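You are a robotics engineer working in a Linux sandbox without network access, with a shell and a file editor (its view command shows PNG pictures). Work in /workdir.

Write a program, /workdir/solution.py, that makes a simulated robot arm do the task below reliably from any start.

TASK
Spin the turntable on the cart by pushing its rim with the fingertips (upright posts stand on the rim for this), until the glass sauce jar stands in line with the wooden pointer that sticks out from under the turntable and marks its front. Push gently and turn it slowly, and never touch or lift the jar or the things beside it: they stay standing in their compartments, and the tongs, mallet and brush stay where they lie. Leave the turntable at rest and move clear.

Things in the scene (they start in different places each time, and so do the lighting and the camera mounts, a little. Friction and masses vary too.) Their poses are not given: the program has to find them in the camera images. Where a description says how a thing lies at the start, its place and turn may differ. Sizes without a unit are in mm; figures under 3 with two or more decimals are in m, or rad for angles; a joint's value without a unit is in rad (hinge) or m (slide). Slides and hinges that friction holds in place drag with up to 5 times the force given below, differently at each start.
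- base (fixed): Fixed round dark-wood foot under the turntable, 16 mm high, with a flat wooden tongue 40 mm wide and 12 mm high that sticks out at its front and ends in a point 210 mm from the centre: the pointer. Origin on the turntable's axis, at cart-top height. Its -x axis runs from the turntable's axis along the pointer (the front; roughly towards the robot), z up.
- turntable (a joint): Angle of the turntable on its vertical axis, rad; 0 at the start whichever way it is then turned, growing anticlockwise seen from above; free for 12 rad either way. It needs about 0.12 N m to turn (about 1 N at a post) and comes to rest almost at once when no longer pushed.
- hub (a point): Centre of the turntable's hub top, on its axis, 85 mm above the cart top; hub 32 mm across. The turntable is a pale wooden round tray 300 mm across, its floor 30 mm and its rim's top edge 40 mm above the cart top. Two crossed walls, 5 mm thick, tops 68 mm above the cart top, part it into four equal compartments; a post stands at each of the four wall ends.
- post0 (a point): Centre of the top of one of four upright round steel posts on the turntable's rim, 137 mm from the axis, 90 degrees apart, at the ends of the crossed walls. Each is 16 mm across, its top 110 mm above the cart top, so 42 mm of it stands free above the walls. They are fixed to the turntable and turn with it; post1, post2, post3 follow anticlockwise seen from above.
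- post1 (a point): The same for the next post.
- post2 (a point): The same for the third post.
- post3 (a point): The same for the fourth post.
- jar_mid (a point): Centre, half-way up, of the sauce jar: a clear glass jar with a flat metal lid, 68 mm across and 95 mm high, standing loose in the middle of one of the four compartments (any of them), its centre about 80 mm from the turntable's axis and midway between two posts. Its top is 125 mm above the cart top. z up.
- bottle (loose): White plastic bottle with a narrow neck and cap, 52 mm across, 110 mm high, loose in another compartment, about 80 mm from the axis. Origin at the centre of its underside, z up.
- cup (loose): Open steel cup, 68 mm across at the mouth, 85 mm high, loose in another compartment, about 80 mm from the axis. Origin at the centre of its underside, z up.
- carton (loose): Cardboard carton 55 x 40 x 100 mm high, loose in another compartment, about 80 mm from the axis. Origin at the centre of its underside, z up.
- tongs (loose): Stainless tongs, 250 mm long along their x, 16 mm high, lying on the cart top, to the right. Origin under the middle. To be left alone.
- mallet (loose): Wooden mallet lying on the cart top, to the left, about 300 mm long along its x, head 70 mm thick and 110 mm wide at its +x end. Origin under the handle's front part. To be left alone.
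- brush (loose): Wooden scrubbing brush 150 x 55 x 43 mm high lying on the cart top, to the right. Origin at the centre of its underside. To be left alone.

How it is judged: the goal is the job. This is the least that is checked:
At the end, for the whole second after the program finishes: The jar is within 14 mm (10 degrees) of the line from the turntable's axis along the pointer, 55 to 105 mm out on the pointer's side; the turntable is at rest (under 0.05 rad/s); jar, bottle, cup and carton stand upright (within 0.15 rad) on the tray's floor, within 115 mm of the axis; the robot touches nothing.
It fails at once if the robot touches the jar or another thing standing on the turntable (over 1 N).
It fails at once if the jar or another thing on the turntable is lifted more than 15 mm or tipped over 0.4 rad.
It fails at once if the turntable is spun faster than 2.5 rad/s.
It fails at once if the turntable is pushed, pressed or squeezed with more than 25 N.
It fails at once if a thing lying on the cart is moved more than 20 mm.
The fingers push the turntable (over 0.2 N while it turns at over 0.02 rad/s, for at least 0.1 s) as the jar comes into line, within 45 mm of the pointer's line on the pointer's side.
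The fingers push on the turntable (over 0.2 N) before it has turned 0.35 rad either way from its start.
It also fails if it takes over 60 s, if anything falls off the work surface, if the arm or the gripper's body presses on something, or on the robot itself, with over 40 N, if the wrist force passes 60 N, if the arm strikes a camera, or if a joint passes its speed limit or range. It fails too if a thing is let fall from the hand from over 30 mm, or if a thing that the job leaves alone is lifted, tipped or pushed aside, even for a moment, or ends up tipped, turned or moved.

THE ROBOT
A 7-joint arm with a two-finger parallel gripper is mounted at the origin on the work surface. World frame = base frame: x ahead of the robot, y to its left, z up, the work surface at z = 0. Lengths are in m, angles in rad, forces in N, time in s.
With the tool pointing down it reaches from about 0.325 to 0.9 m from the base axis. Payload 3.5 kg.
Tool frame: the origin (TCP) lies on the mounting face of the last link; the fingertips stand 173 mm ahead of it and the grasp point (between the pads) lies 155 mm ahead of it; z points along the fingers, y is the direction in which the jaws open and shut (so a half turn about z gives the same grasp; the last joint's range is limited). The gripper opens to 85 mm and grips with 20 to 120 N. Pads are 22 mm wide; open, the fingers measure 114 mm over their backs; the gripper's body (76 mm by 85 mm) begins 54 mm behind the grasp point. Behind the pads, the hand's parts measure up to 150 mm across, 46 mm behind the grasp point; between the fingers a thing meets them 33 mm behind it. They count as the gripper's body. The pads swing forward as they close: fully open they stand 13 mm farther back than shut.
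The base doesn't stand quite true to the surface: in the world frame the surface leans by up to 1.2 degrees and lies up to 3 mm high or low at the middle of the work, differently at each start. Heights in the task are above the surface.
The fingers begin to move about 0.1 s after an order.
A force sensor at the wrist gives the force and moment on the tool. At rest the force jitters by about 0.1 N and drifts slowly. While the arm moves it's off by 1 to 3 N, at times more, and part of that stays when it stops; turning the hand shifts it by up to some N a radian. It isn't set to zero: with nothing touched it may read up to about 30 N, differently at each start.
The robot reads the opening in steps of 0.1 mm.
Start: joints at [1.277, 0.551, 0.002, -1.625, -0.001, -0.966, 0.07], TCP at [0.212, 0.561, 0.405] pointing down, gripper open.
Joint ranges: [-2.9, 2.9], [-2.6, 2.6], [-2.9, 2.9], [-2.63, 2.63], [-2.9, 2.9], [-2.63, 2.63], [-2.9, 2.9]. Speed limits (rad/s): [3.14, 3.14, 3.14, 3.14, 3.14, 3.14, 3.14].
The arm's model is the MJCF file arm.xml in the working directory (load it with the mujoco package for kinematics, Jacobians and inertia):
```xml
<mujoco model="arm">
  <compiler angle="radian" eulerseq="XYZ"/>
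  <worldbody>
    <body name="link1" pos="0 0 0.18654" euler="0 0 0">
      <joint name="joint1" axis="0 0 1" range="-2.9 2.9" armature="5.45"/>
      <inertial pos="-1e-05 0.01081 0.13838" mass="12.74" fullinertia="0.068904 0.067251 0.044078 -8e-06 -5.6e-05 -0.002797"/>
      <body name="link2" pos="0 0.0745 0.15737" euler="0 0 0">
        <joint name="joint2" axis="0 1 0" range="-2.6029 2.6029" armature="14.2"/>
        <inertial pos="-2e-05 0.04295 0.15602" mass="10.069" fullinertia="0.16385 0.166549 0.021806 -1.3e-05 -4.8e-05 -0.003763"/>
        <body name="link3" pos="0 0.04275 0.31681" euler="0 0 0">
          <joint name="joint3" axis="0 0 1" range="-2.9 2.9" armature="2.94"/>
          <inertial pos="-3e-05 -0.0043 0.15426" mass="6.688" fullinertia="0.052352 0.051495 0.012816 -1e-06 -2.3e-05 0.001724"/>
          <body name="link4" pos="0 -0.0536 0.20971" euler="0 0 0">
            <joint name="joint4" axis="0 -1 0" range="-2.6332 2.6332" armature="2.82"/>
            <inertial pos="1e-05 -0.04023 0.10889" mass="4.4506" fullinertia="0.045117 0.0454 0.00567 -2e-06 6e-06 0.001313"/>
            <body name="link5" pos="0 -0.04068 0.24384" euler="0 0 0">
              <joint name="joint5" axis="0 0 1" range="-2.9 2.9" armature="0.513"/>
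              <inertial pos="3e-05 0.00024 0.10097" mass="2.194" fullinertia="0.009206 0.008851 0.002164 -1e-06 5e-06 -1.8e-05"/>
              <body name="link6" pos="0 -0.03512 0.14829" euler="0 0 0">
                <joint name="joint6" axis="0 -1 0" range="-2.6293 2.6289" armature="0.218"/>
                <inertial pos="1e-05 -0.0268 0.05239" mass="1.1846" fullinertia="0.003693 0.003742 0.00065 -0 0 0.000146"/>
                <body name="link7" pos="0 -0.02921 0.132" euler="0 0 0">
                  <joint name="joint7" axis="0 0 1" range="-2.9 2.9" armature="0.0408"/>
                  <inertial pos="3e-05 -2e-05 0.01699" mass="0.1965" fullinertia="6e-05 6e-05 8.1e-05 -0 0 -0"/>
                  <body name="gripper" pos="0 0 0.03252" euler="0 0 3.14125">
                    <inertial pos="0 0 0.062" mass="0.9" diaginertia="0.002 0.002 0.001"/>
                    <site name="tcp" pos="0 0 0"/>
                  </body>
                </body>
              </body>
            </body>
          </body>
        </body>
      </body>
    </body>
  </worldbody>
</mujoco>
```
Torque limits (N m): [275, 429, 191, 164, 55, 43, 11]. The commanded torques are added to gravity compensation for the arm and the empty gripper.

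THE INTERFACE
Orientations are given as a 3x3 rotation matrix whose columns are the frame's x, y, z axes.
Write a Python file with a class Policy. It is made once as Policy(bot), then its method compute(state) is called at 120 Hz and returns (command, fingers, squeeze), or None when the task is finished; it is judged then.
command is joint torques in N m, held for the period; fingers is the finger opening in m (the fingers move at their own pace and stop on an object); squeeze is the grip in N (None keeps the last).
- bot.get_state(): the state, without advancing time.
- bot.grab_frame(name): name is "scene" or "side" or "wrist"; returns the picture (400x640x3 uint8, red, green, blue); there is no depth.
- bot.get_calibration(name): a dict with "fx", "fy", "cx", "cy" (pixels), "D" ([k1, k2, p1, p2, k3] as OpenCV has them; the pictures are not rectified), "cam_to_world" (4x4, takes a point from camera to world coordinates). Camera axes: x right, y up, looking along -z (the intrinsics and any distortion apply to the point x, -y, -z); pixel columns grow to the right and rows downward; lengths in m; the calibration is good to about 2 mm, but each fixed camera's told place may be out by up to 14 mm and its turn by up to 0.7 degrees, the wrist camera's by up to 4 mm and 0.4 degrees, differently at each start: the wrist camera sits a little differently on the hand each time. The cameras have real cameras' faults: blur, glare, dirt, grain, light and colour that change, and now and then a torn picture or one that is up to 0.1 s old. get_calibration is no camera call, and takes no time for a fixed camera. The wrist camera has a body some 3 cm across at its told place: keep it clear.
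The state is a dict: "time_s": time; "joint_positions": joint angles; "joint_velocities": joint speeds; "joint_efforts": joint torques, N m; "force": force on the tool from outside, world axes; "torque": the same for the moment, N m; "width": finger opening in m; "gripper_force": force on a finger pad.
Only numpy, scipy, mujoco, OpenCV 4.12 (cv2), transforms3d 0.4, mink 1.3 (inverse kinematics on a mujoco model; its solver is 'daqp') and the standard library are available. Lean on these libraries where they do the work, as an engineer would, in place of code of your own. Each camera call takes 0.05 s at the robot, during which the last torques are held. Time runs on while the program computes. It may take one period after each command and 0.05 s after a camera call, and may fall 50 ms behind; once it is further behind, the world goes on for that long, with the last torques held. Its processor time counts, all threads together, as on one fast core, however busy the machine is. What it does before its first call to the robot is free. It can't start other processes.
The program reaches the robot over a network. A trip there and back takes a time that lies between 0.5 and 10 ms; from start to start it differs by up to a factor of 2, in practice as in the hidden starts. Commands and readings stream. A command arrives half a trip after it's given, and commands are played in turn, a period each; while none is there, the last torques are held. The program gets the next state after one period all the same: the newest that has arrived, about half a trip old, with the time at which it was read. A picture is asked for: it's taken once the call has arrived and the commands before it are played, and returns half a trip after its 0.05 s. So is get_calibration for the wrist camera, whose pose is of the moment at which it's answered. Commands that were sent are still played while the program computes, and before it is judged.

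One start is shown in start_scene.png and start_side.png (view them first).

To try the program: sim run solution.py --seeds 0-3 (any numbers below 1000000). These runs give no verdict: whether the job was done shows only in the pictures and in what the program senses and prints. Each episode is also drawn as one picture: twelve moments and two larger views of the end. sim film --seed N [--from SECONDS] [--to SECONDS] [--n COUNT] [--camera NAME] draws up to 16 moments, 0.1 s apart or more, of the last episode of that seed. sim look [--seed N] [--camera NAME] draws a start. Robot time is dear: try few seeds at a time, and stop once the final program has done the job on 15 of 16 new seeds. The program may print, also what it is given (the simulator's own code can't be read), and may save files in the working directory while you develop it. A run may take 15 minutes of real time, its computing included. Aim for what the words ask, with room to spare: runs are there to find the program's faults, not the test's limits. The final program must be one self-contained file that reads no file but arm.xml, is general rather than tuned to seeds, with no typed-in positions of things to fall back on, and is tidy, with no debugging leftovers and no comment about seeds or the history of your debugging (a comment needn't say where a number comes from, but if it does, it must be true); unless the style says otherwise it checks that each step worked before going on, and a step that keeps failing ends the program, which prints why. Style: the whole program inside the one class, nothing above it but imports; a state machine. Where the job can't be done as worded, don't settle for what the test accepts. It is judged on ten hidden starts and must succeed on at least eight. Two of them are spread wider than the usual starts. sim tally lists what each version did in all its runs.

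View /workdir/start_scene.png

View /workdir/start_side.png

```bash
cd /workdir; ls -la; sim --help; sim run --help; sim look --help; nproc; python -V
```

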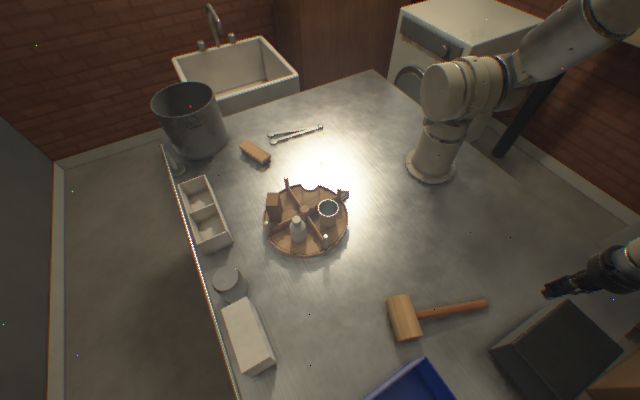

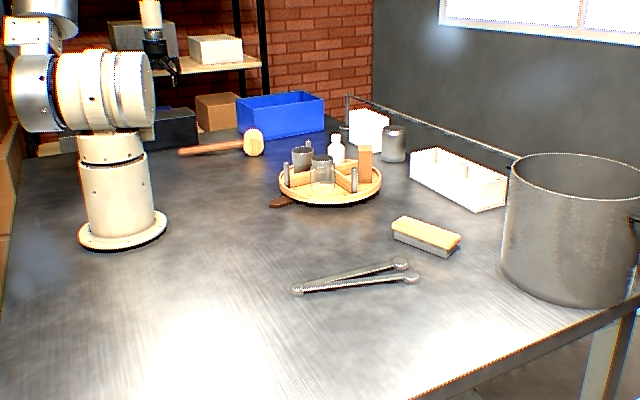

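```text
total 640
drwxr-xr-x  3 agent agent   4096 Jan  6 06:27 .
drwxr-xr-x 23 root  root    4096 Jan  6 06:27 ..
-rw-r--r--  1 agent agent   2418 Jan  1  1970 arm.xml
drwxr-xr-x  2 agent agent   4096 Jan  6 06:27 pics
-rw-r--r--  1 agent agent 279189 Jan  1  1970 start_scene.png
-rw-r--r--  1 agent agent 353882 Jan  1  1970 start_side.png
usage: sim [-h] {run,look,film,tally} ...

positional arguments:
  {run,look,film,tally}

options:
  -h, --help            show this help message and exit
usage: sim run [-h] [--seeds SEEDS] [--film] program

positional arguments:
  program

options:
  -h, --help     show this help message and exit
  --seeds SEEDS
  --film
usage: sim look [-h] [--seed SEED] [--camera CAMERA]

options:
  -h, --help       show this help message and exit
  --seed SEED
  --camera CAMERA
4
Python 3.13.15
```

```bash
cd /workdir; for s in 1 2 3; do sim look --seed $s; done; sim look --seed 1 --camera wrist; ls pics; sim film --help; sim tally
```

```text
picture: /workdir/pics/look_1.png
picture: /workdir/pics/look_2.png
picture: /workdir/pics/look_3.png
picture: /workdir/pics/look_4.png
look_1.png
look_2.png
look_3.png
look_4.png
usage: sim film [-h] [--seed SEED] [--from START] [--to STOP] [--n N]
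                [--camera CAMERA]

options:
  -h, --help       show this help message and exit
  --seed SEED
  --from START
  --to STOP
  --n N
  --camera CAMERA
no runs yet
```

View /workdir/pics/look_1.png

View /workdir/pics/look_2.png

View /workdir/pics/look_3.png

View /workdir/pics/look_4.png

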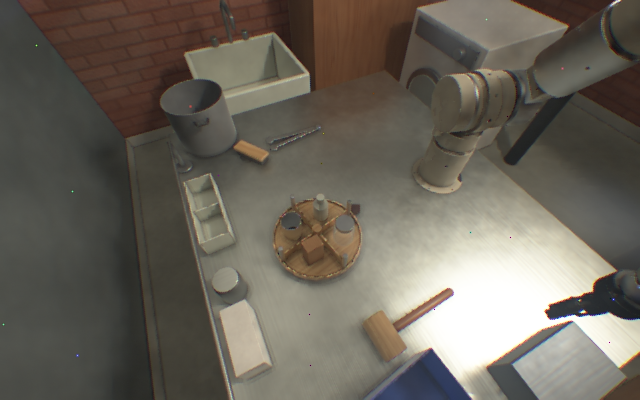

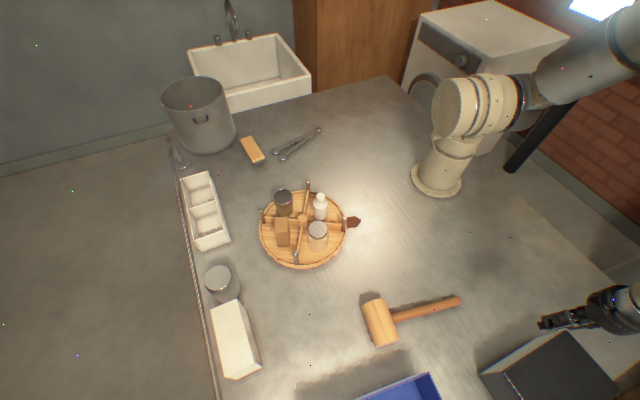

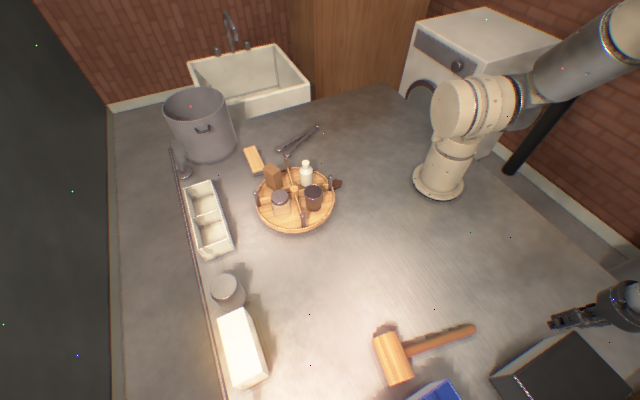

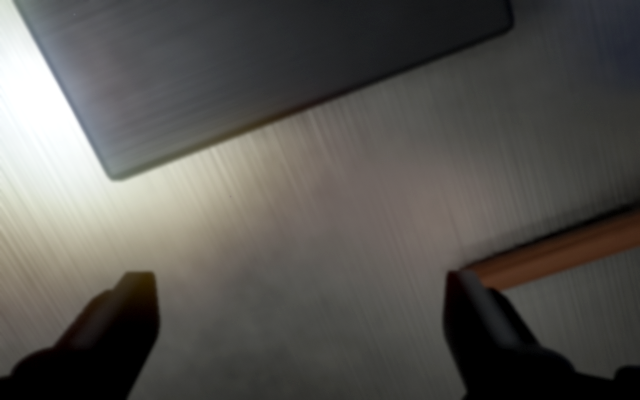

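```bash
cd /workdir; mkdir -p dev data; cat > dev/probe.py <<'E'
import numpy as np, mujoco
class Policy:
    def __init__(s,bot):
        np.set_printoptions(precision=4,suppress=True)
        st=bot.get_state(); print(st)
        m=mujoco.MjModel.from_xml_path('arm.xml');d=mujoco.MjData(m);d.qpos[:]=st['joint_positions'];mujoco.mj_forward(m,d)
        T=np.eye(4);T[:3,:3]=d.site_xmat[0].reshape(3,3);T[:3,3]=d.site_xpos[0];print(T)
        for n in ['scene','side','wrist']:
            c=bot.get_calibration(n);print(n,c)
        print(np.linalg.inv(T)@np.array(c['cam_to_world']))
    def compute(s,st): return None
E
sim run dev/probe.py --seeds 1
```

```text
seed 1: ran (1.3 s)
  peaks (forces smoothed over 0.04 s; joint_speed as a share of its limit): {'wrist_N': 0.11, 'joint_speed': 0.0}
  printed:
    {'time_s': 0.0, 'joint_positions': array([ 1.2771,  0.5604,  0.0032, -1.6304, -0.0001, -0.9654,  0.0703]), 'joint_velocities': array([-0.0014, -0.0001,  0.0017,  0.0013,  0.0009,  0.0012,  0.0007]), 'joint_efforts': array([ -1.1981, -67.2821,  -5.5731,  17.8575,  -1.0499,  -0.1127,
             0.0211]), 'force': array([ 0.8324, -5.395 , -2.4358]), 'torque': array([-0.0549,  0.0061, -0.0613]), 'gripper_force': 0.0, 'width': 0.085351}
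    [[ 0.353   0.9356 -0.0057  0.211 ]
     [ 0.9355 -0.3531 -0.0135  0.5599]
     [-0.0147 -0.0006 -0.9999  0.3973]
     [ 0.      0.      0.      1.    ]]
    scene {'fx': 275.22222222222223, 'fy': 275.22222222222223, 'cx': 319.5, 'cy': 199.5, 'D': array([-0.0033,  0.0014,  0.    ,  0.    ,  0.    ]), 'cam_to_world': array([[-0.9003, -0.3539,  0.2535,  0.7578],
           [ 0.4353, -0.7343,  0.5209,  0.4537],
           [ 0.0018,  0.5793,  0.8151,  0.8486],
           [ 0.    ,  0.    ,  0.    ,  1.    ]])}
    side {'fx': 492.4, 'fy': 492.4, 'cx': 318.6, 'cy': 160.5, 'D': array([ 0.16, -0.22,  0.  ,  0.  ,  0.  ]), 'cam_to_world': array([[ 0.9064,  0.1759, -0.384 , -0.0405],
           [-0.4217,  0.3259, -0.8461, -1.1971],
           [-0.0237,  0.9289,  0.3696,  0.5988],
           [ 0.    ,  0.    ,  0.    ,  1.    ]])}
    wrist {'fx': 490.84, 'fy': 490.84, 'cx': 316.42, 'cy': 177.2, 'D': array([0., 0., 0., 0., 0.]), 'cam_to_world': array([[ 0.9357,  0.335 ,  0.1108,  0.2398],
           [-0.3529,  0.8888,  0.2925,  0.6306],
           [-0.0005, -0.3128,  0.9498,  0.3649],
           [ 0.    ,  0.    ,  0.    ,  1.    ]])}
    [[ 0.0002  0.9543  0.2988  0.0767]
     [ 1.     -0.0002 -0.0002  0.0021]
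     [-0.0001  0.2988 -0.9543  0.0313]
     [ 0.      0.      0.      1.    ]]
1 run
```

```bash
cd /workdir; cat > dev/collect.py <<'E'
import numpy as np, mujoco, mink, cv2, pickle, time, os
from scipy.interpolate import CubicSpline
from scipy.spatial.transform import Rotation as Rot
class Policy:
    def __init__(s,bot):
        s.bot=bot
        s.m=mujoco.MjModel.from_xml_path('arm.xml');s.d=mujoco.MjData(s.m)
        s.cfg=mink.Configuration(s.m)
        s.task=mink.FrameTask('tcp','site',1.0,0.5,lm_damping=1e-3)
        s.post=mink.PostureTask(s.m,cost=np.array([0,0,2e-2,0,0,0,0])); s.post.set_target(np.zeros(7))
        st=bot.get_state(); s.q=np.array(st['joint_positions']); s.I=np.zeros(7)
        s.data={'views':[],'log':[]}; s.g=s.run(); s.st=st; s.width=0.085
    def fk(s,q):
        s.cfg.update(q); return s.cfg.get_transform_frame_to_world('tcp','site').as_matrix()
    def ik(s,T,q):
        s.cfg.update(q); s.task.set_target(mink.SE3.from_matrix(T))
        for i in range(60):
            v=mink.solve_ik(s.cfg,[s.task,s.post],1.0,'daqp',damping=1e-6)
            v*=min(1,0.4/max(1e-9,abs(v).max())); s.cfg.integrate_inplace(v,1.0)
            if abs(v).max()<1e-4:break
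        return s.cfg.q.copy()
    def proj(s,c,P):
        T=np.array(c['cam_to_world']); p=(P-T[:3,3])@T[:3,:3]; x=p[...,0]/-p[...,2]; y=p[...,1]/p[...,2]
        r=x*x+y*y;D=c['D'];k=1+r*(D[0]+r*(D[1]+r*D[4]))
        return (c['fx']*x*k+c['cx']).astype('f4'),(c['fy']*y*k+c['cy']).astype('f4')
    def grab(s,n):
        im=s.bot.grab_frame(n);c=s.bot.get_calibration(n)
        s.data['views'].append(dict(name=n,im=im,cal=c,T=s.fk(np.array(s.st['joint_positions'])),t=s.st['time_s']));return im,c
    def move(s,q1,T=None):
        q0=s.q.copy();T=T or max(0.8,1.875*abs(q1-q0).max()/1.5);t0=s.st['time_s']
        while s.st['time_s']<t0+T+0.4:
            u=min(1,(s.st['time_s']-t0)/T);dq=q1-q0
            yield q0+dq*u**3*(10-15*u+6*u*u),dq*30*u*u*(1-u)**2/T,dq*60*u*(1-u)*(1-2*u)/T/T
        s.q=q1
    def run(s):
        z=np.zeros(7)
        yield s.q,z,z
        im,c=s.grab('scene');s.grab('side')
        xs=np.arange(0.1,1.1,.005);ys=np.arange(-.6,.6,.005);X,Y=np.meshgrid(xs,ys)
        o=cv2.remap(im,*s.proj(c,np.dstack([X,Y,X*0+.04])),1,borderMode=cv2.BORDER_REPLICATE).astype('f4')
        w=(o[...,0]-o[...,2])/(o.sum(2)+30); w=np.clip(w-np.median(w),0,.12)
        a=np.arange(-40,41)*.005;r=np.hypot(*np.meshgrid(a,a));k=(r<.15)/(r<.15).sum()-((r>.16)&(r<.2))/((r>.16)&(r<.2)).sum()
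        sc=cv2.filter2D(w,-1,k);i=np.unravel_index(sc.argmax(),sc.shape);C=np.array([X[i],Y[i],0.05]);print(C,sc.max())
        T=s.fk(s.q); Tc=np.linalg.inv(T)@np.array(s.bot.get_calibration('wrist')['cam_to_world'])
        for yaw,tilt,dist in [(0,0,.55),(90,0,.5),(90,17,.42),(90,35,.42),(0,35,.42),(0,17,.42),(-90,35,.42),(-90,17,.42),(-90,0,.5)]:
            R=Rot.from_euler('ZX',[yaw-90,-tilt],degrees=True).as_matrix()
            W=np.eye(4);W[:3,:3]=R;W[:3,3]=C+R[:,2]*dist
            q0=s.q.copy();q0[6]=q0[0]-np.radians(yaw)
            q=s.ik(W@np.linalg.inv(Tc),q0)
            yield from s.move(q)
            s.grab('wrist')
        s.width=0.006
        yield from s.move(s.q,1.0)
        s.grab('wrist');s.grab('side');s.grab('scene')
        q=s.st['joint_positions'];t=time.process_time()
        while time.process_time()-t<0.6:pass
        for i in range(30): yield s.q,z,z
        n=len(os.listdir('data'));pickle.dump(s.data,open(f'data/c{n}_{int(C[0]*1000)}_{int(C[1]*1000)}.pkl','wb'))
    def compute(s,st):
        s.st=st
        try:q,v,a=next(s.g)
        except StopIteration:return None
        s.d.qpos[:]=st['joint_positions'];s.d.qvel[:]=0;mujoco.mj_forward(s.m,s.d)
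        M=np.zeros((7,7));mujoco.mj_fullM(s.m,s.d,M) if False else None
        e=q-st['joint_positions'];ev=v-st['joint_velocities']
        s.I=np.clip(s.I+e/120,-.01,.01)
        acc=a+250*e+26*ev+900*s.I;tau=np.zeros(7);mujoco.mj_mulM(s.m,s.d,tau,acc)
        s.data['log'].append(np.r_[st['time_s'],q,v,a,st['joint_positions'],st['joint_velocities'],tau,st['force']])
        return tau,s.width,20
E
sim run dev/collect.py --seeds 0; ls data pics
```

```text
seed 0: ran (17.77 s, 0.53 s of it while the program computed)
  peaks (forces smoothed over 0.04 s; joint_speed as a share of its limit): {'wrist_N': 4.18, 'joint_speed': 0.48}
  printed:
    [5.60000000e-01 5.55111512e-16 5.00000000e-02] 0.08738065
seed 0 drawn, picture: /workdir/pics/film_2_0.png
1 run
data:
c0_560_0.pkl

pics:
film_2_0.png
look_1.png
look_2.png
look_3.png
look_4.png
```

```bash
cd /workdir; cat > dev/sheet.py <<'E'
import pickle,sys,cv2,numpy as np
d=pickle.load(open(sys.argv[1],'rb'))
ims=[v['im'][...,::-1] for v in d['views'][2:]]
cv2.imwrite('pics/s.png',np.vstack([np.hstack(ims[i:i+3]) for i in range(0,12,3)]))
E
python dev/sheet.py data/c0*; python -c "import matplotlib"
cat > dev/lg.py <<'E'
import pickle,sys,numpy as np
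np.set_printoptions(precision=2,suppress=True,linewidth=200)
L=np.array(pickle.load(open(sys.argv[1],'rb'))['log'])
q,v,a,qm,vm,tau=[L[:,1+7*i:8+7*i] for i in range(6)]
for i in list(range(0,700,20))+list(range(len(L)-34,len(L),4)):print(round(L[i,0],2),(q-qm)[i]*1000,tau[i],v[i])
print(vm[-150:-40].std(0)*1000,qm[-100:-40].std(0)*1000)
E
python dev/lg.py data/c0*
```

View /workdir/pics/s.png

```text
0.0 [0. 0. 0. 0. 0. 0. 0.] [ 0.38  0.32  0.19 -0.01  0.   -0.02 -0.  ] [0. 0. 0. 0. 0. 0. 0.]
0.28 [-1.63 -1.01 -0.   -1.97 -1.64 -1.41  2.09] [-21.39 -23.2   -4.34  -3.2   -0.96  -0.4    0.06] [-0.53 -0.21 -0.   -0.06 -0.02 -0.01  0.02]
0.44 [ 2.45  0.5  -0.54 -1.61 -3.25 -4.65  7.15] [-24.66 -25.47  -6.58  -3.18  -1.25  -0.87   0.15] [-1.04 -0.41 -0.   -0.11 -0.03 -0.03  0.04]
0.61 [ 2.24  0.3  -0.36 -1.34 -1.25 -6.02  6.64] [-12.89 -19.05  -4.58  -3.78  -0.8   -0.96   0.13] [-1.4  -0.56 -0.   -0.15 -0.04 -0.03  0.06]
0.78 [ 0.77  0.12  0.21 -0.85  0.02 -3.92  2.99] [-0.37 -7.16 -1.62 -3.5  -0.46 -0.9   0.12] [-1.49 -0.6  -0.   -0.16 -0.05 -0.04  0.06]
0.94 [-0.64  0.19  0.49  0.07  0.07 -1.    0.93] [10.1   6.47  0.47 -2.54 -0.31 -0.7   0.12] [-1.29 -0.51 -0.   -0.14 -0.04 -0.03  0.05]
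1.11 [-1.26  0.26  0.43  0.81 -0.45  1.44  0.12] [15.48 14.13  1.79 -1.53 -0.28 -0.49  0.12] [-0.85 -0.34 -0.   -0.09 -0.03 -0.02  0.03]
1.27 [-1.02  0.    0.12  0.92 -0.84  2.34 -0.17] [14.46 13.95  1.62 -1.31 -0.38 -0.37  0.11] [-0.34 -0.14 -0.   -0.04 -0.01 -0.01  0.01]
1.44 [-0.41 -0.27 -0.5   0.61 -0.69  1.89 -0.28] [ 0.99 -0.   -0.98 -1.57 -0.69 -0.43  0.12] [-0.01 -0.01 -0.   -0.   -0.   -0.    0.  ]
1.61 [ 0.59  0.09 -0.71  0.62  0.01  1.86 -0.31] [-2.72 -3.47 -2.4  -1.15 -0.73 -0.37  0.12] [-0. -0. -0. -0. -0. -0.  0.]
1.78 [ 0.69  0.2  -0.77  0.64  0.26  1.85 -0.31] [-2.44 -4.65 -2.91 -0.72 -0.78 -0.29  0.12] [-0. -0. -0. -0. -0. -0.  0.]
2.0 [ 0.43  0.52 -0.78  0.97  0.62  1.44 -2.36] [-4.23  4.54 -3.15  0.95 -0.53 -0.3  -0.  ] [-0.01  0.01  0.    0.01  0.01 -0.01 -0.05]
2.17 [  0.03   1.42  -0.58   2.69   4.9   -2.51 -17.28] [-5.03 10.17 -2.72  2.93  0.88 -0.64 -0.25] [-0.04  0.04  0.    0.04  0.05 -0.05 -0.26]
2.33 [ -0.1    0.63  -0.25   1.81   8.07  -2.95 -15.48] [-5.58  9.7  -2.77  2.83  1.11 -0.61 -0.26] [-0.08  0.08  0.    0.09  0.1  -0.11 -0.56]
2.5 [-0.12  0.17 -0.12  0.71  4.54 -1.54 -8.93] [-4.95  8.81 -2.67  2.76  1.05 -0.62 -0.29] [-0.12  0.13  0.    0.14  0.16 -0.17 -0.87]
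2.67 [-0.06  0.   -0.04  0.28  1.79 -0.75 -5.39] [-5.21  8.93 -2.8   2.63  1.02 -0.61 -0.3 ] [-0.16  0.18  0.    0.19  0.21 -0.23 -1.16]
2.83 [-0.03 -0.05 -0.05  0.07  0.67 -0.5  -3.82] [-4.84  7.32 -3.06  2.35  1.01 -0.62 -0.3 ] [-0.19  0.21  0.    0.22  0.24 -0.27 -1.37]
3.0 [-0.05 -0.03 -0.14  0.06  0.35 -0.36 -2.85] [-4.17  6.27 -3.    2.13  0.98 -0.6  -0.29] [-0.21  0.23  0.    0.24  0.26 -0.29 -1.49]
3.17 [ 0.02  0.01 -0.21  0.03  0.2  -0.25 -1.75] [-3.67  3.39 -3.28  1.85  0.91 -0.58 -0.26] [-0.21  0.23  0.    0.24  0.26 -0.29 -1.49]
3.33 [ 0.    0.02  0.08 -0.05 -0.01 -0.09 -0.25] [-2.86  1.69 -2.85  1.41  0.85 -0.55 -0.22] [-0.19  0.21  0.    0.22  0.24 -0.27 -1.37]
3.5 [ 0.04  0.04  0.15 -0.06 -0.2   0.03  1.18] [-2.03  0.19 -2.76  1.23  0.77 -0.53 -0.18] [-0.16  0.18  0.    0.19  0.21 -0.23 -1.16]
3.67 [ 0.11  0.03  0.12 -0.06 -0.29  0.16  2.52] [-1.85 -2.   -2.74  1.01  0.7  -0.51 -0.13] [-0.12  0.13  0.    0.14  0.16 -0.17 -0.88]
3.83 [ 0.13  0.07  0.08 -0.1  -0.39  0.29  3.64] [-1.3  -1.63 -2.54  0.99  0.67 -0.48 -0.1 ] [-0.08  0.09  0.    0.09  0.1  -0.11 -0.56]
4.0 [ 0.09  0.11  0.06 -0.12 -0.48  0.38  4.07] [-1.45 -0.3  -2.56  1.    0.68 -0.49 -0.08] [-0.04  0.04  0.    0.04  0.05 -0.05 -0.26]
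4.17 [ 0.07  0.12  0.04 -0.09 -0.45  0.41  3.92] [-1.84  1.46 -2.68  1.38  0.72 -0.48 -0.09] [-0.01  0.01  0.    0.01  0.01 -0.01 -0.05]
4.33 [ 0.06  0.06  0.03 -0.07 -0.4   0.38  3.48] [-3.41  3.59 -2.66  1.85  0.75 -0.49 -0.1 ] [-0.  0.  0.  0.  0. -0. -0.]
4.5 [ 0.07 -0.    0.03 -0.07 -0.4   0.38  3.48] [-2.74  4.26 -2.63  1.57  0.73 -0.48 -0.08] [-0.  0.  0.  0.  0. -0. -0.]
4.67 [ 0.07 -0.06  0.03 -0.07 -0.4   0.38  3.48] [-3.21  3.63 -2.57  1.73  0.69 -0.46 -0.06] [-0.  0.  0.  0.  0. -0. -0.]
4.89 [ 4.03 -0.04  0.78 -3.92 -9.46 12.18 17.04] [25.15  7.75  2.08 -8.71 -2.28  1.3   0.34] [ 0.42  0.03 -0.   -0.26 -0.39  0.37  0.51]
5.06 [ 0.46 -0.56  0.08 -2.24 -8.82 10.23 15.62] [ 8.02  3.12 -0.79 -3.44 -1.49  0.76  0.25] [ 0.74  0.06 -0.   -0.45 -0.69  0.65  0.89]
5.22 [-0.14 -0.17 -0.79 -0.95 -4.29  4.66  7.91] [-12.78  -0.05  -4.66   2.54  -0.33   0.17   0.09] [ 0.59  0.05 -0.   -0.36 -0.55  0.52  0.71]
5.39 [ 0.69  0.31 -0.89 -0.3  -0.02  1.19  0.05] [-14.63   1.6   -5.38   3.15   0.01   0.06   0.02] [ 0.14  0.01 -0.   -0.09 -0.13  0.13  0.17]
5.56 [ 1.14  0.28  0.06  0.06  2.18 -0.58 -3.99] [ 4.51  4.61 -1.97 -1.77 -0.6   0.5   0.11] [ 0.  0. -0. -0. -0.  0.  0.]
5.72 [-0.52  0.05 -0.11  0.5   2.18 -0.94 -4.12] [ 2.81  3.57 -2.42 -1.45 -0.55  0.49  0.09] [ 0.  0. -0. -0. -0.  0.  0.]
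5.89 [-0.54 -0.03 -0.12  0.49  2.17 -0.94 -4.11] [ 2.54  4.57 -2.51 -1.28 -0.37  0.44  0.07] [ 0.  0.  0.  0. -0. -0.  0.]
15.48 [-0.55  0.07  0.27 -0.11  1.94  1.51 -4.05] [-1.99 -1.6  -1.38  0.9   0.89  0.1  -0.13] [0. 0. 0. 0. 0. 0. 0.]
15.52 [-0.55  0.08  0.28 -0.12  1.89  1.51 -3.63] [-2.05 -0.72 -1.19  1.11  0.84  0.12 -0.13] [0. 0. 0. 0. 0. 0. 0.]
16.25 [ -0.61   0.07   0.18   0.03 -29.02   1.58  22.56] [-2.86 -1.39 -2.05  1.62 -2.81  0.16  0.15] [0. 0. 0. 0. 0. 0. 0.]
16.28 [ -0.72  -0.     0.13   0.02 -24.5    1.53  21.82] [-3.29 -1.78 -2.08  1.5  -1.46  0.16  0.15] [0. 0. 0. 0. 0. 0. 0.]
16.32 [ -0.62   0.02   0.21  -0.14 -18.63   1.47  20.45] [-3.01 -1.42 -1.75  1.31 -0.77  0.16  0.14] [0. 0. 0. 0. 0. 0. 0.]
16.35 [ -0.48   0.11   0.35  -0.15 -12.9    1.54  18.61] [-2.4  -0.86 -1.31  1.1  -0.39  0.18  0.13] [0. 0. 0. 0. 0. 0. 0.]
16.38 [-0.45  0.14  0.38 -0.15 -7.99  1.54 16.51] [-2.6  -0.77 -1.45  1.24 -0.29  0.19  0.13] [0. 0. 0. 0. 0. 0. 0.]
16.42 [-0.52  0.1   0.31 -0.16 -4.15  1.51 14.33] [-3.01 -1.03 -1.59  1.06 -0.31  0.2   0.12] [0. 0. 0. 0. 0. 0. 0.]
16.45 [-0.58  0.07  0.25 -0.13 -1.33  1.5  12.19] [-3.01 -0.14 -1.55  1.21 -0.38  0.21  0.12] [0. 0. 0. 0. 0. 0. 0.]
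[0.78 0.72 0.77 0.75 0.81 0.79 0.82] [0. 0. 0. 0. 0. 0. 0.]
Traceback (most recent call last):
  File "<string>", line 1, in <module>
    import matplotlib
ModuleNotFoundError: No module named 'matplotlib'
```

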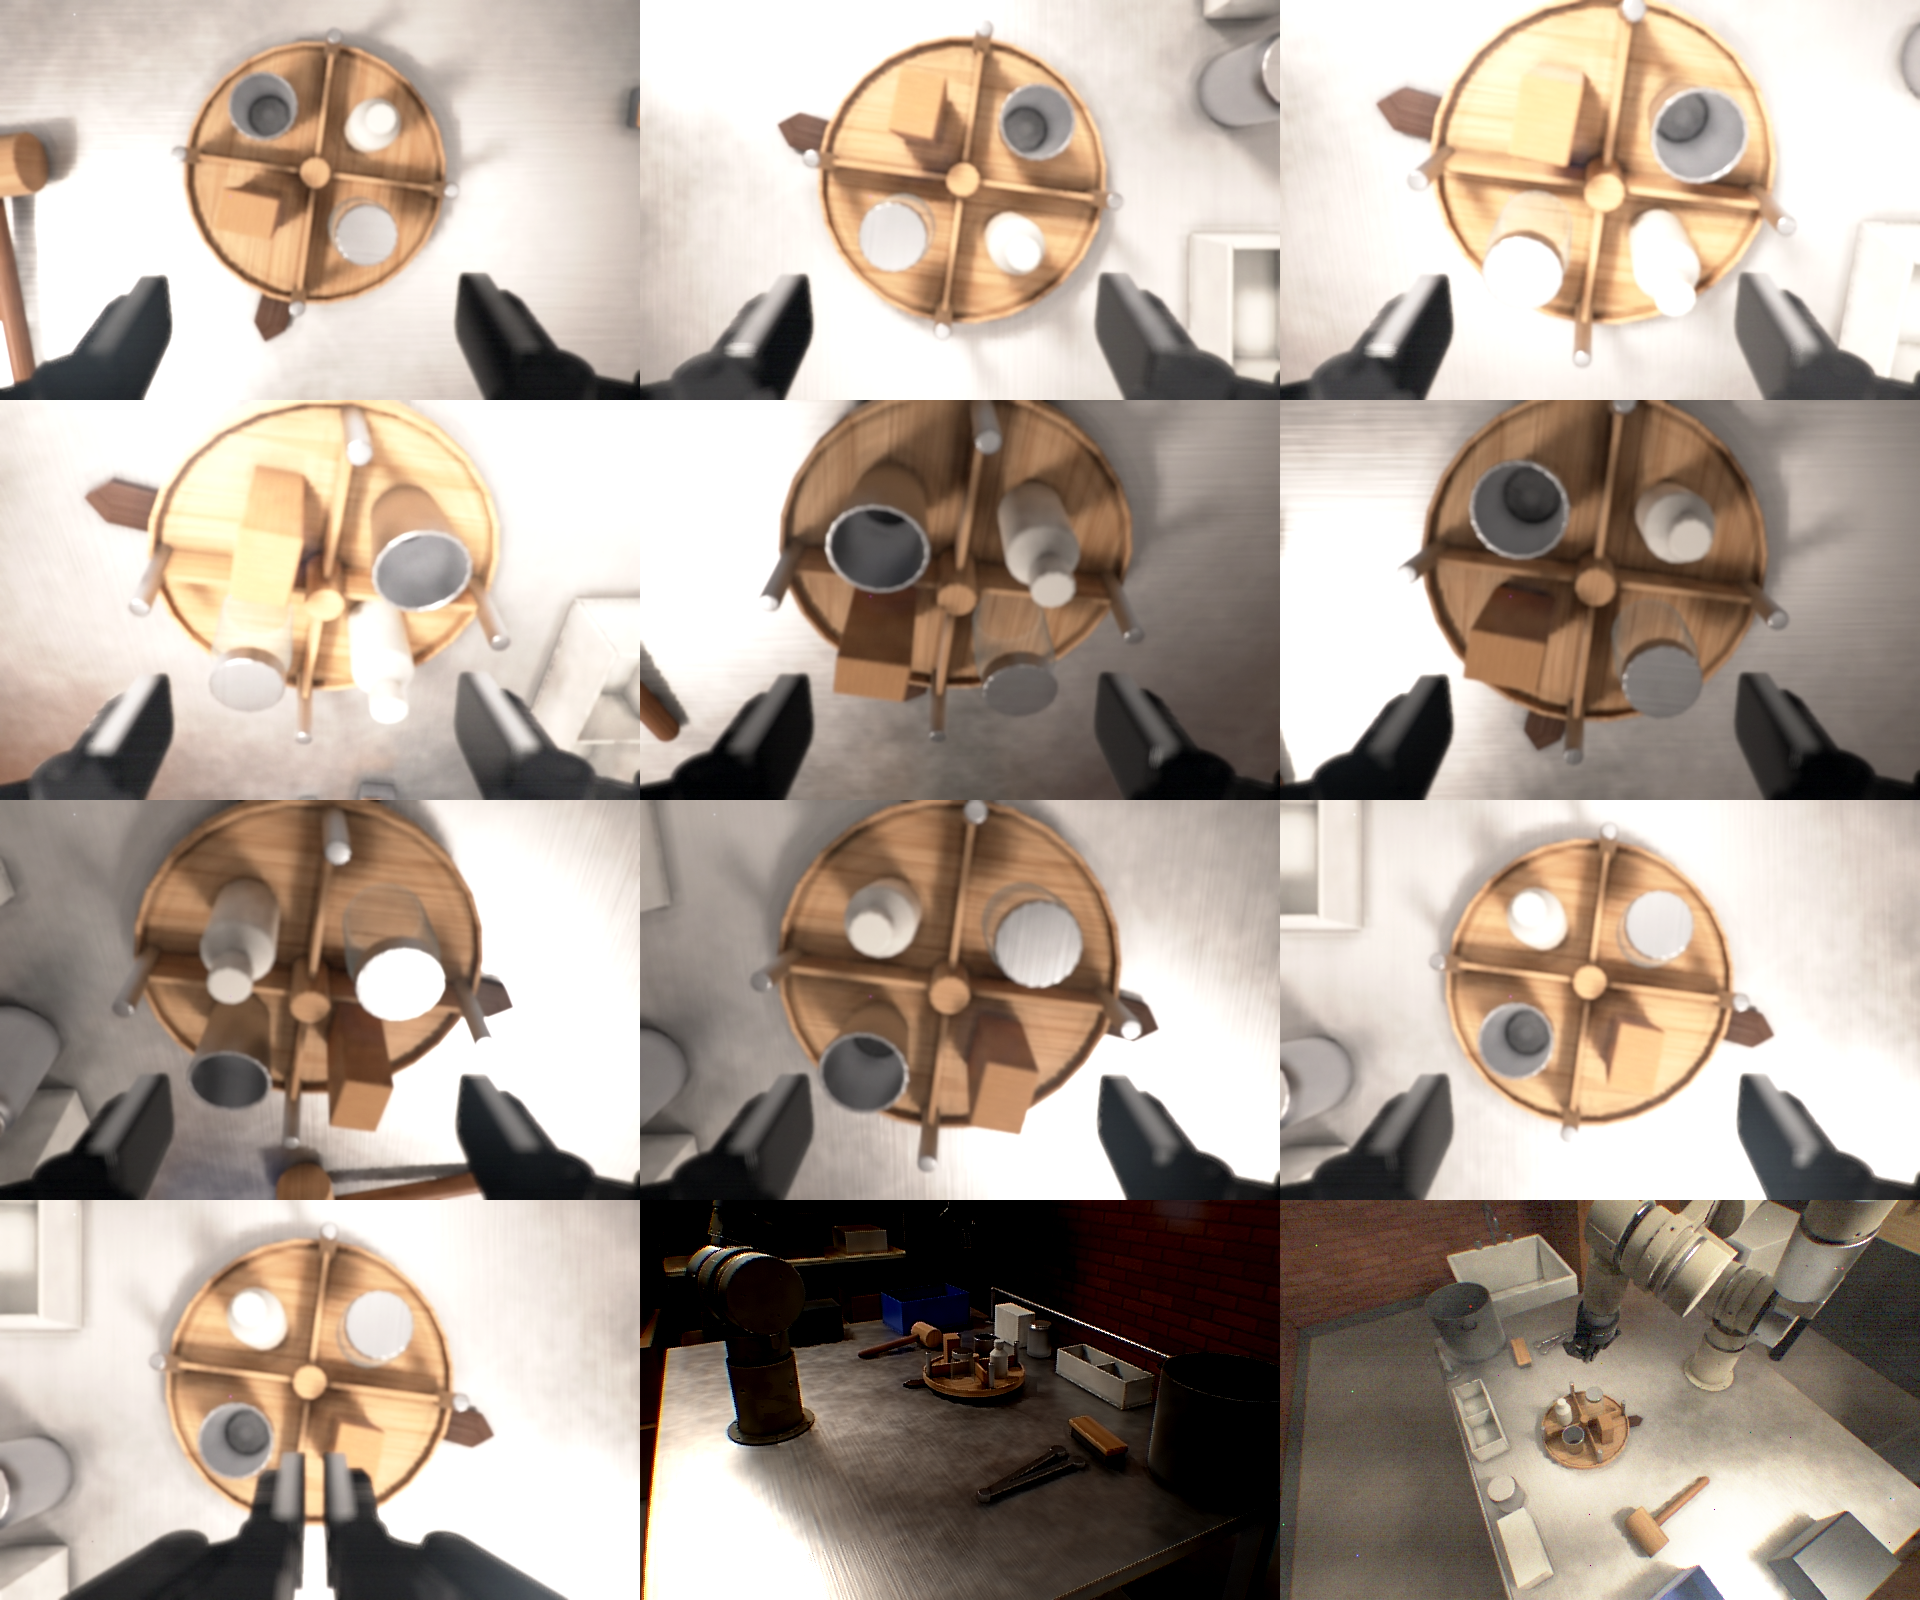

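```bash
cd /workdir; python - <<'E'
s=open('dev/collect.py').read()
s=s.replace("[(0,0,.55),(90,0,.5),(90,17,.42),(90,35,.42),(0,35,.42),(0,17,.42),(-90,35,.42),(-90,17,.42),(-90,0,.5)]","[(90,0,.5),(0,0,.55),(-90,0,.5),(-90,15,.52)]")
a=s.index("        s.width=0.006");b=s.index("        n=len(os")
s=s[:a]+s[b:]
open('dev/collect.py','w').write(s)
E
sim run dev/collect.py --seeds 1-10 | grep -v drawn; ls data
cat > dev/sheet.py <<'E'
import pickle,sys,cv2,numpy as np
rows=[]
for f in sys.argv[2:]:
    d=pickle.load(open(f,'rb'))
    rows.append(np.hstack([cv2.resize(v['im'][...,::-1],(400,250),interpolation=cv2.INTER_AREA) for v in d['views'][:6]]))
cv2.imwrite(sys.argv[1],np.vstack(rows))
E
python dev/sheet.py pics/s.png $(ls -tr data/*|tail -10|head -5);python dev/sheet.py pics/s2.png $(ls -tr data/*|tail -5)
```

View /workdir/pics/s.png

View /workdir/pics/s2.png

```text
seed 1: ran (10.66 s)
  peaks (forces smoothed over 0.04 s; joint_speed as a share of its limit): {'wrist_N': 1.98, 'joint_speed': 0.48}
  printed:
    [0.575 0.06  0.05 ] 0.09135432
seed 2: ran (10.76 s)
  peaks (forces smoothed over 0.04 s; joint_speed as a share of its limit): {'wrist_N': 1.95, 'joint_speed': 0.48}
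  printed:
    [0.57 0.02 0.05] 0.09522991
seed 3: ran (11.06 s)
  peaks (forces smoothed over 0.04 s; joint_speed as a share of its limit): {'wrist_N': 2.44, 'joint_speed': 0.48}
  printed:
    [ 0.56  -0.145  0.05 ] 0.08450829
seed 4: ran (10.92 s)
  peaks (forces smoothed over 0.04 s; joint_speed as a share of its limit): {'wrist_N': 2.49, 'joint_speed': 0.48}
  printed:
    [ 0.56 -0.04  0.05] 0.09381243
seed 5: ran (10.38 s)
  peaks (forces smoothed over 0.04 s; joint_speed as a share of its limit): {'wrist_N': 2.73, 'joint_speed': 0.48}
  printed:
    [0.57 0.17 0.05] 0.08324833
seed 6: ran (10.92 s)
  peaks (forces smoothed over 0.04 s; joint_speed as a share of its limit): {'wrist_N': 1.92, 'joint_speed': 0.48}
  printed:
    [ 0.57  -0.065  0.05 ] 0.09568801
seed 7: ran (10.59 s)
  peaks (forces smoothed over 0.04 s; joint_speed as a share of its limit): {'wrist_N': 2.71, 'joint_speed': 0.48}
  printed:
    [0.53  0.125 0.05 ] 0.08433385
seed 8: ran (10.47 s)
  peaks (forces smoothed over 0.04 s; joint_speed as a share of its limit): {'wrist_N': 2.29, 'joint_speed': 0.48}
  printed:
    [0.58 0.13 0.05] 0.089149885
seed 9: ran (10.77 s)
  peaks (forces smoothed over 0.04 s; joint_speed as a share of its limit): {'wrist_N': 2.14, 'joint_speed': 0.48}
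  printed:
    [0.58  0.005 0.05 ] 0.081926495
seed 10: ran (10.89 s)
  peaks (forces smoothed over 0.04 s; joint_speed as a share of its limit): {'wrist_N': 2.51, 'joint_speed': 0.48}
  printed:
    [ 0.565 -0.035  0.05 ] 0.090617925
10 run
c0_560_0.pkl
c10_580_5.pkl
c1_570_20.pkl
c2_575_60.pkl
c3_560_-144.pkl
c4_560_-39.pkl
c5_570_170.pkl
c6_530_125.pkl
c7_570_-64.pkl
c8_580_130.pkl
c9_565_-34.pkl
```

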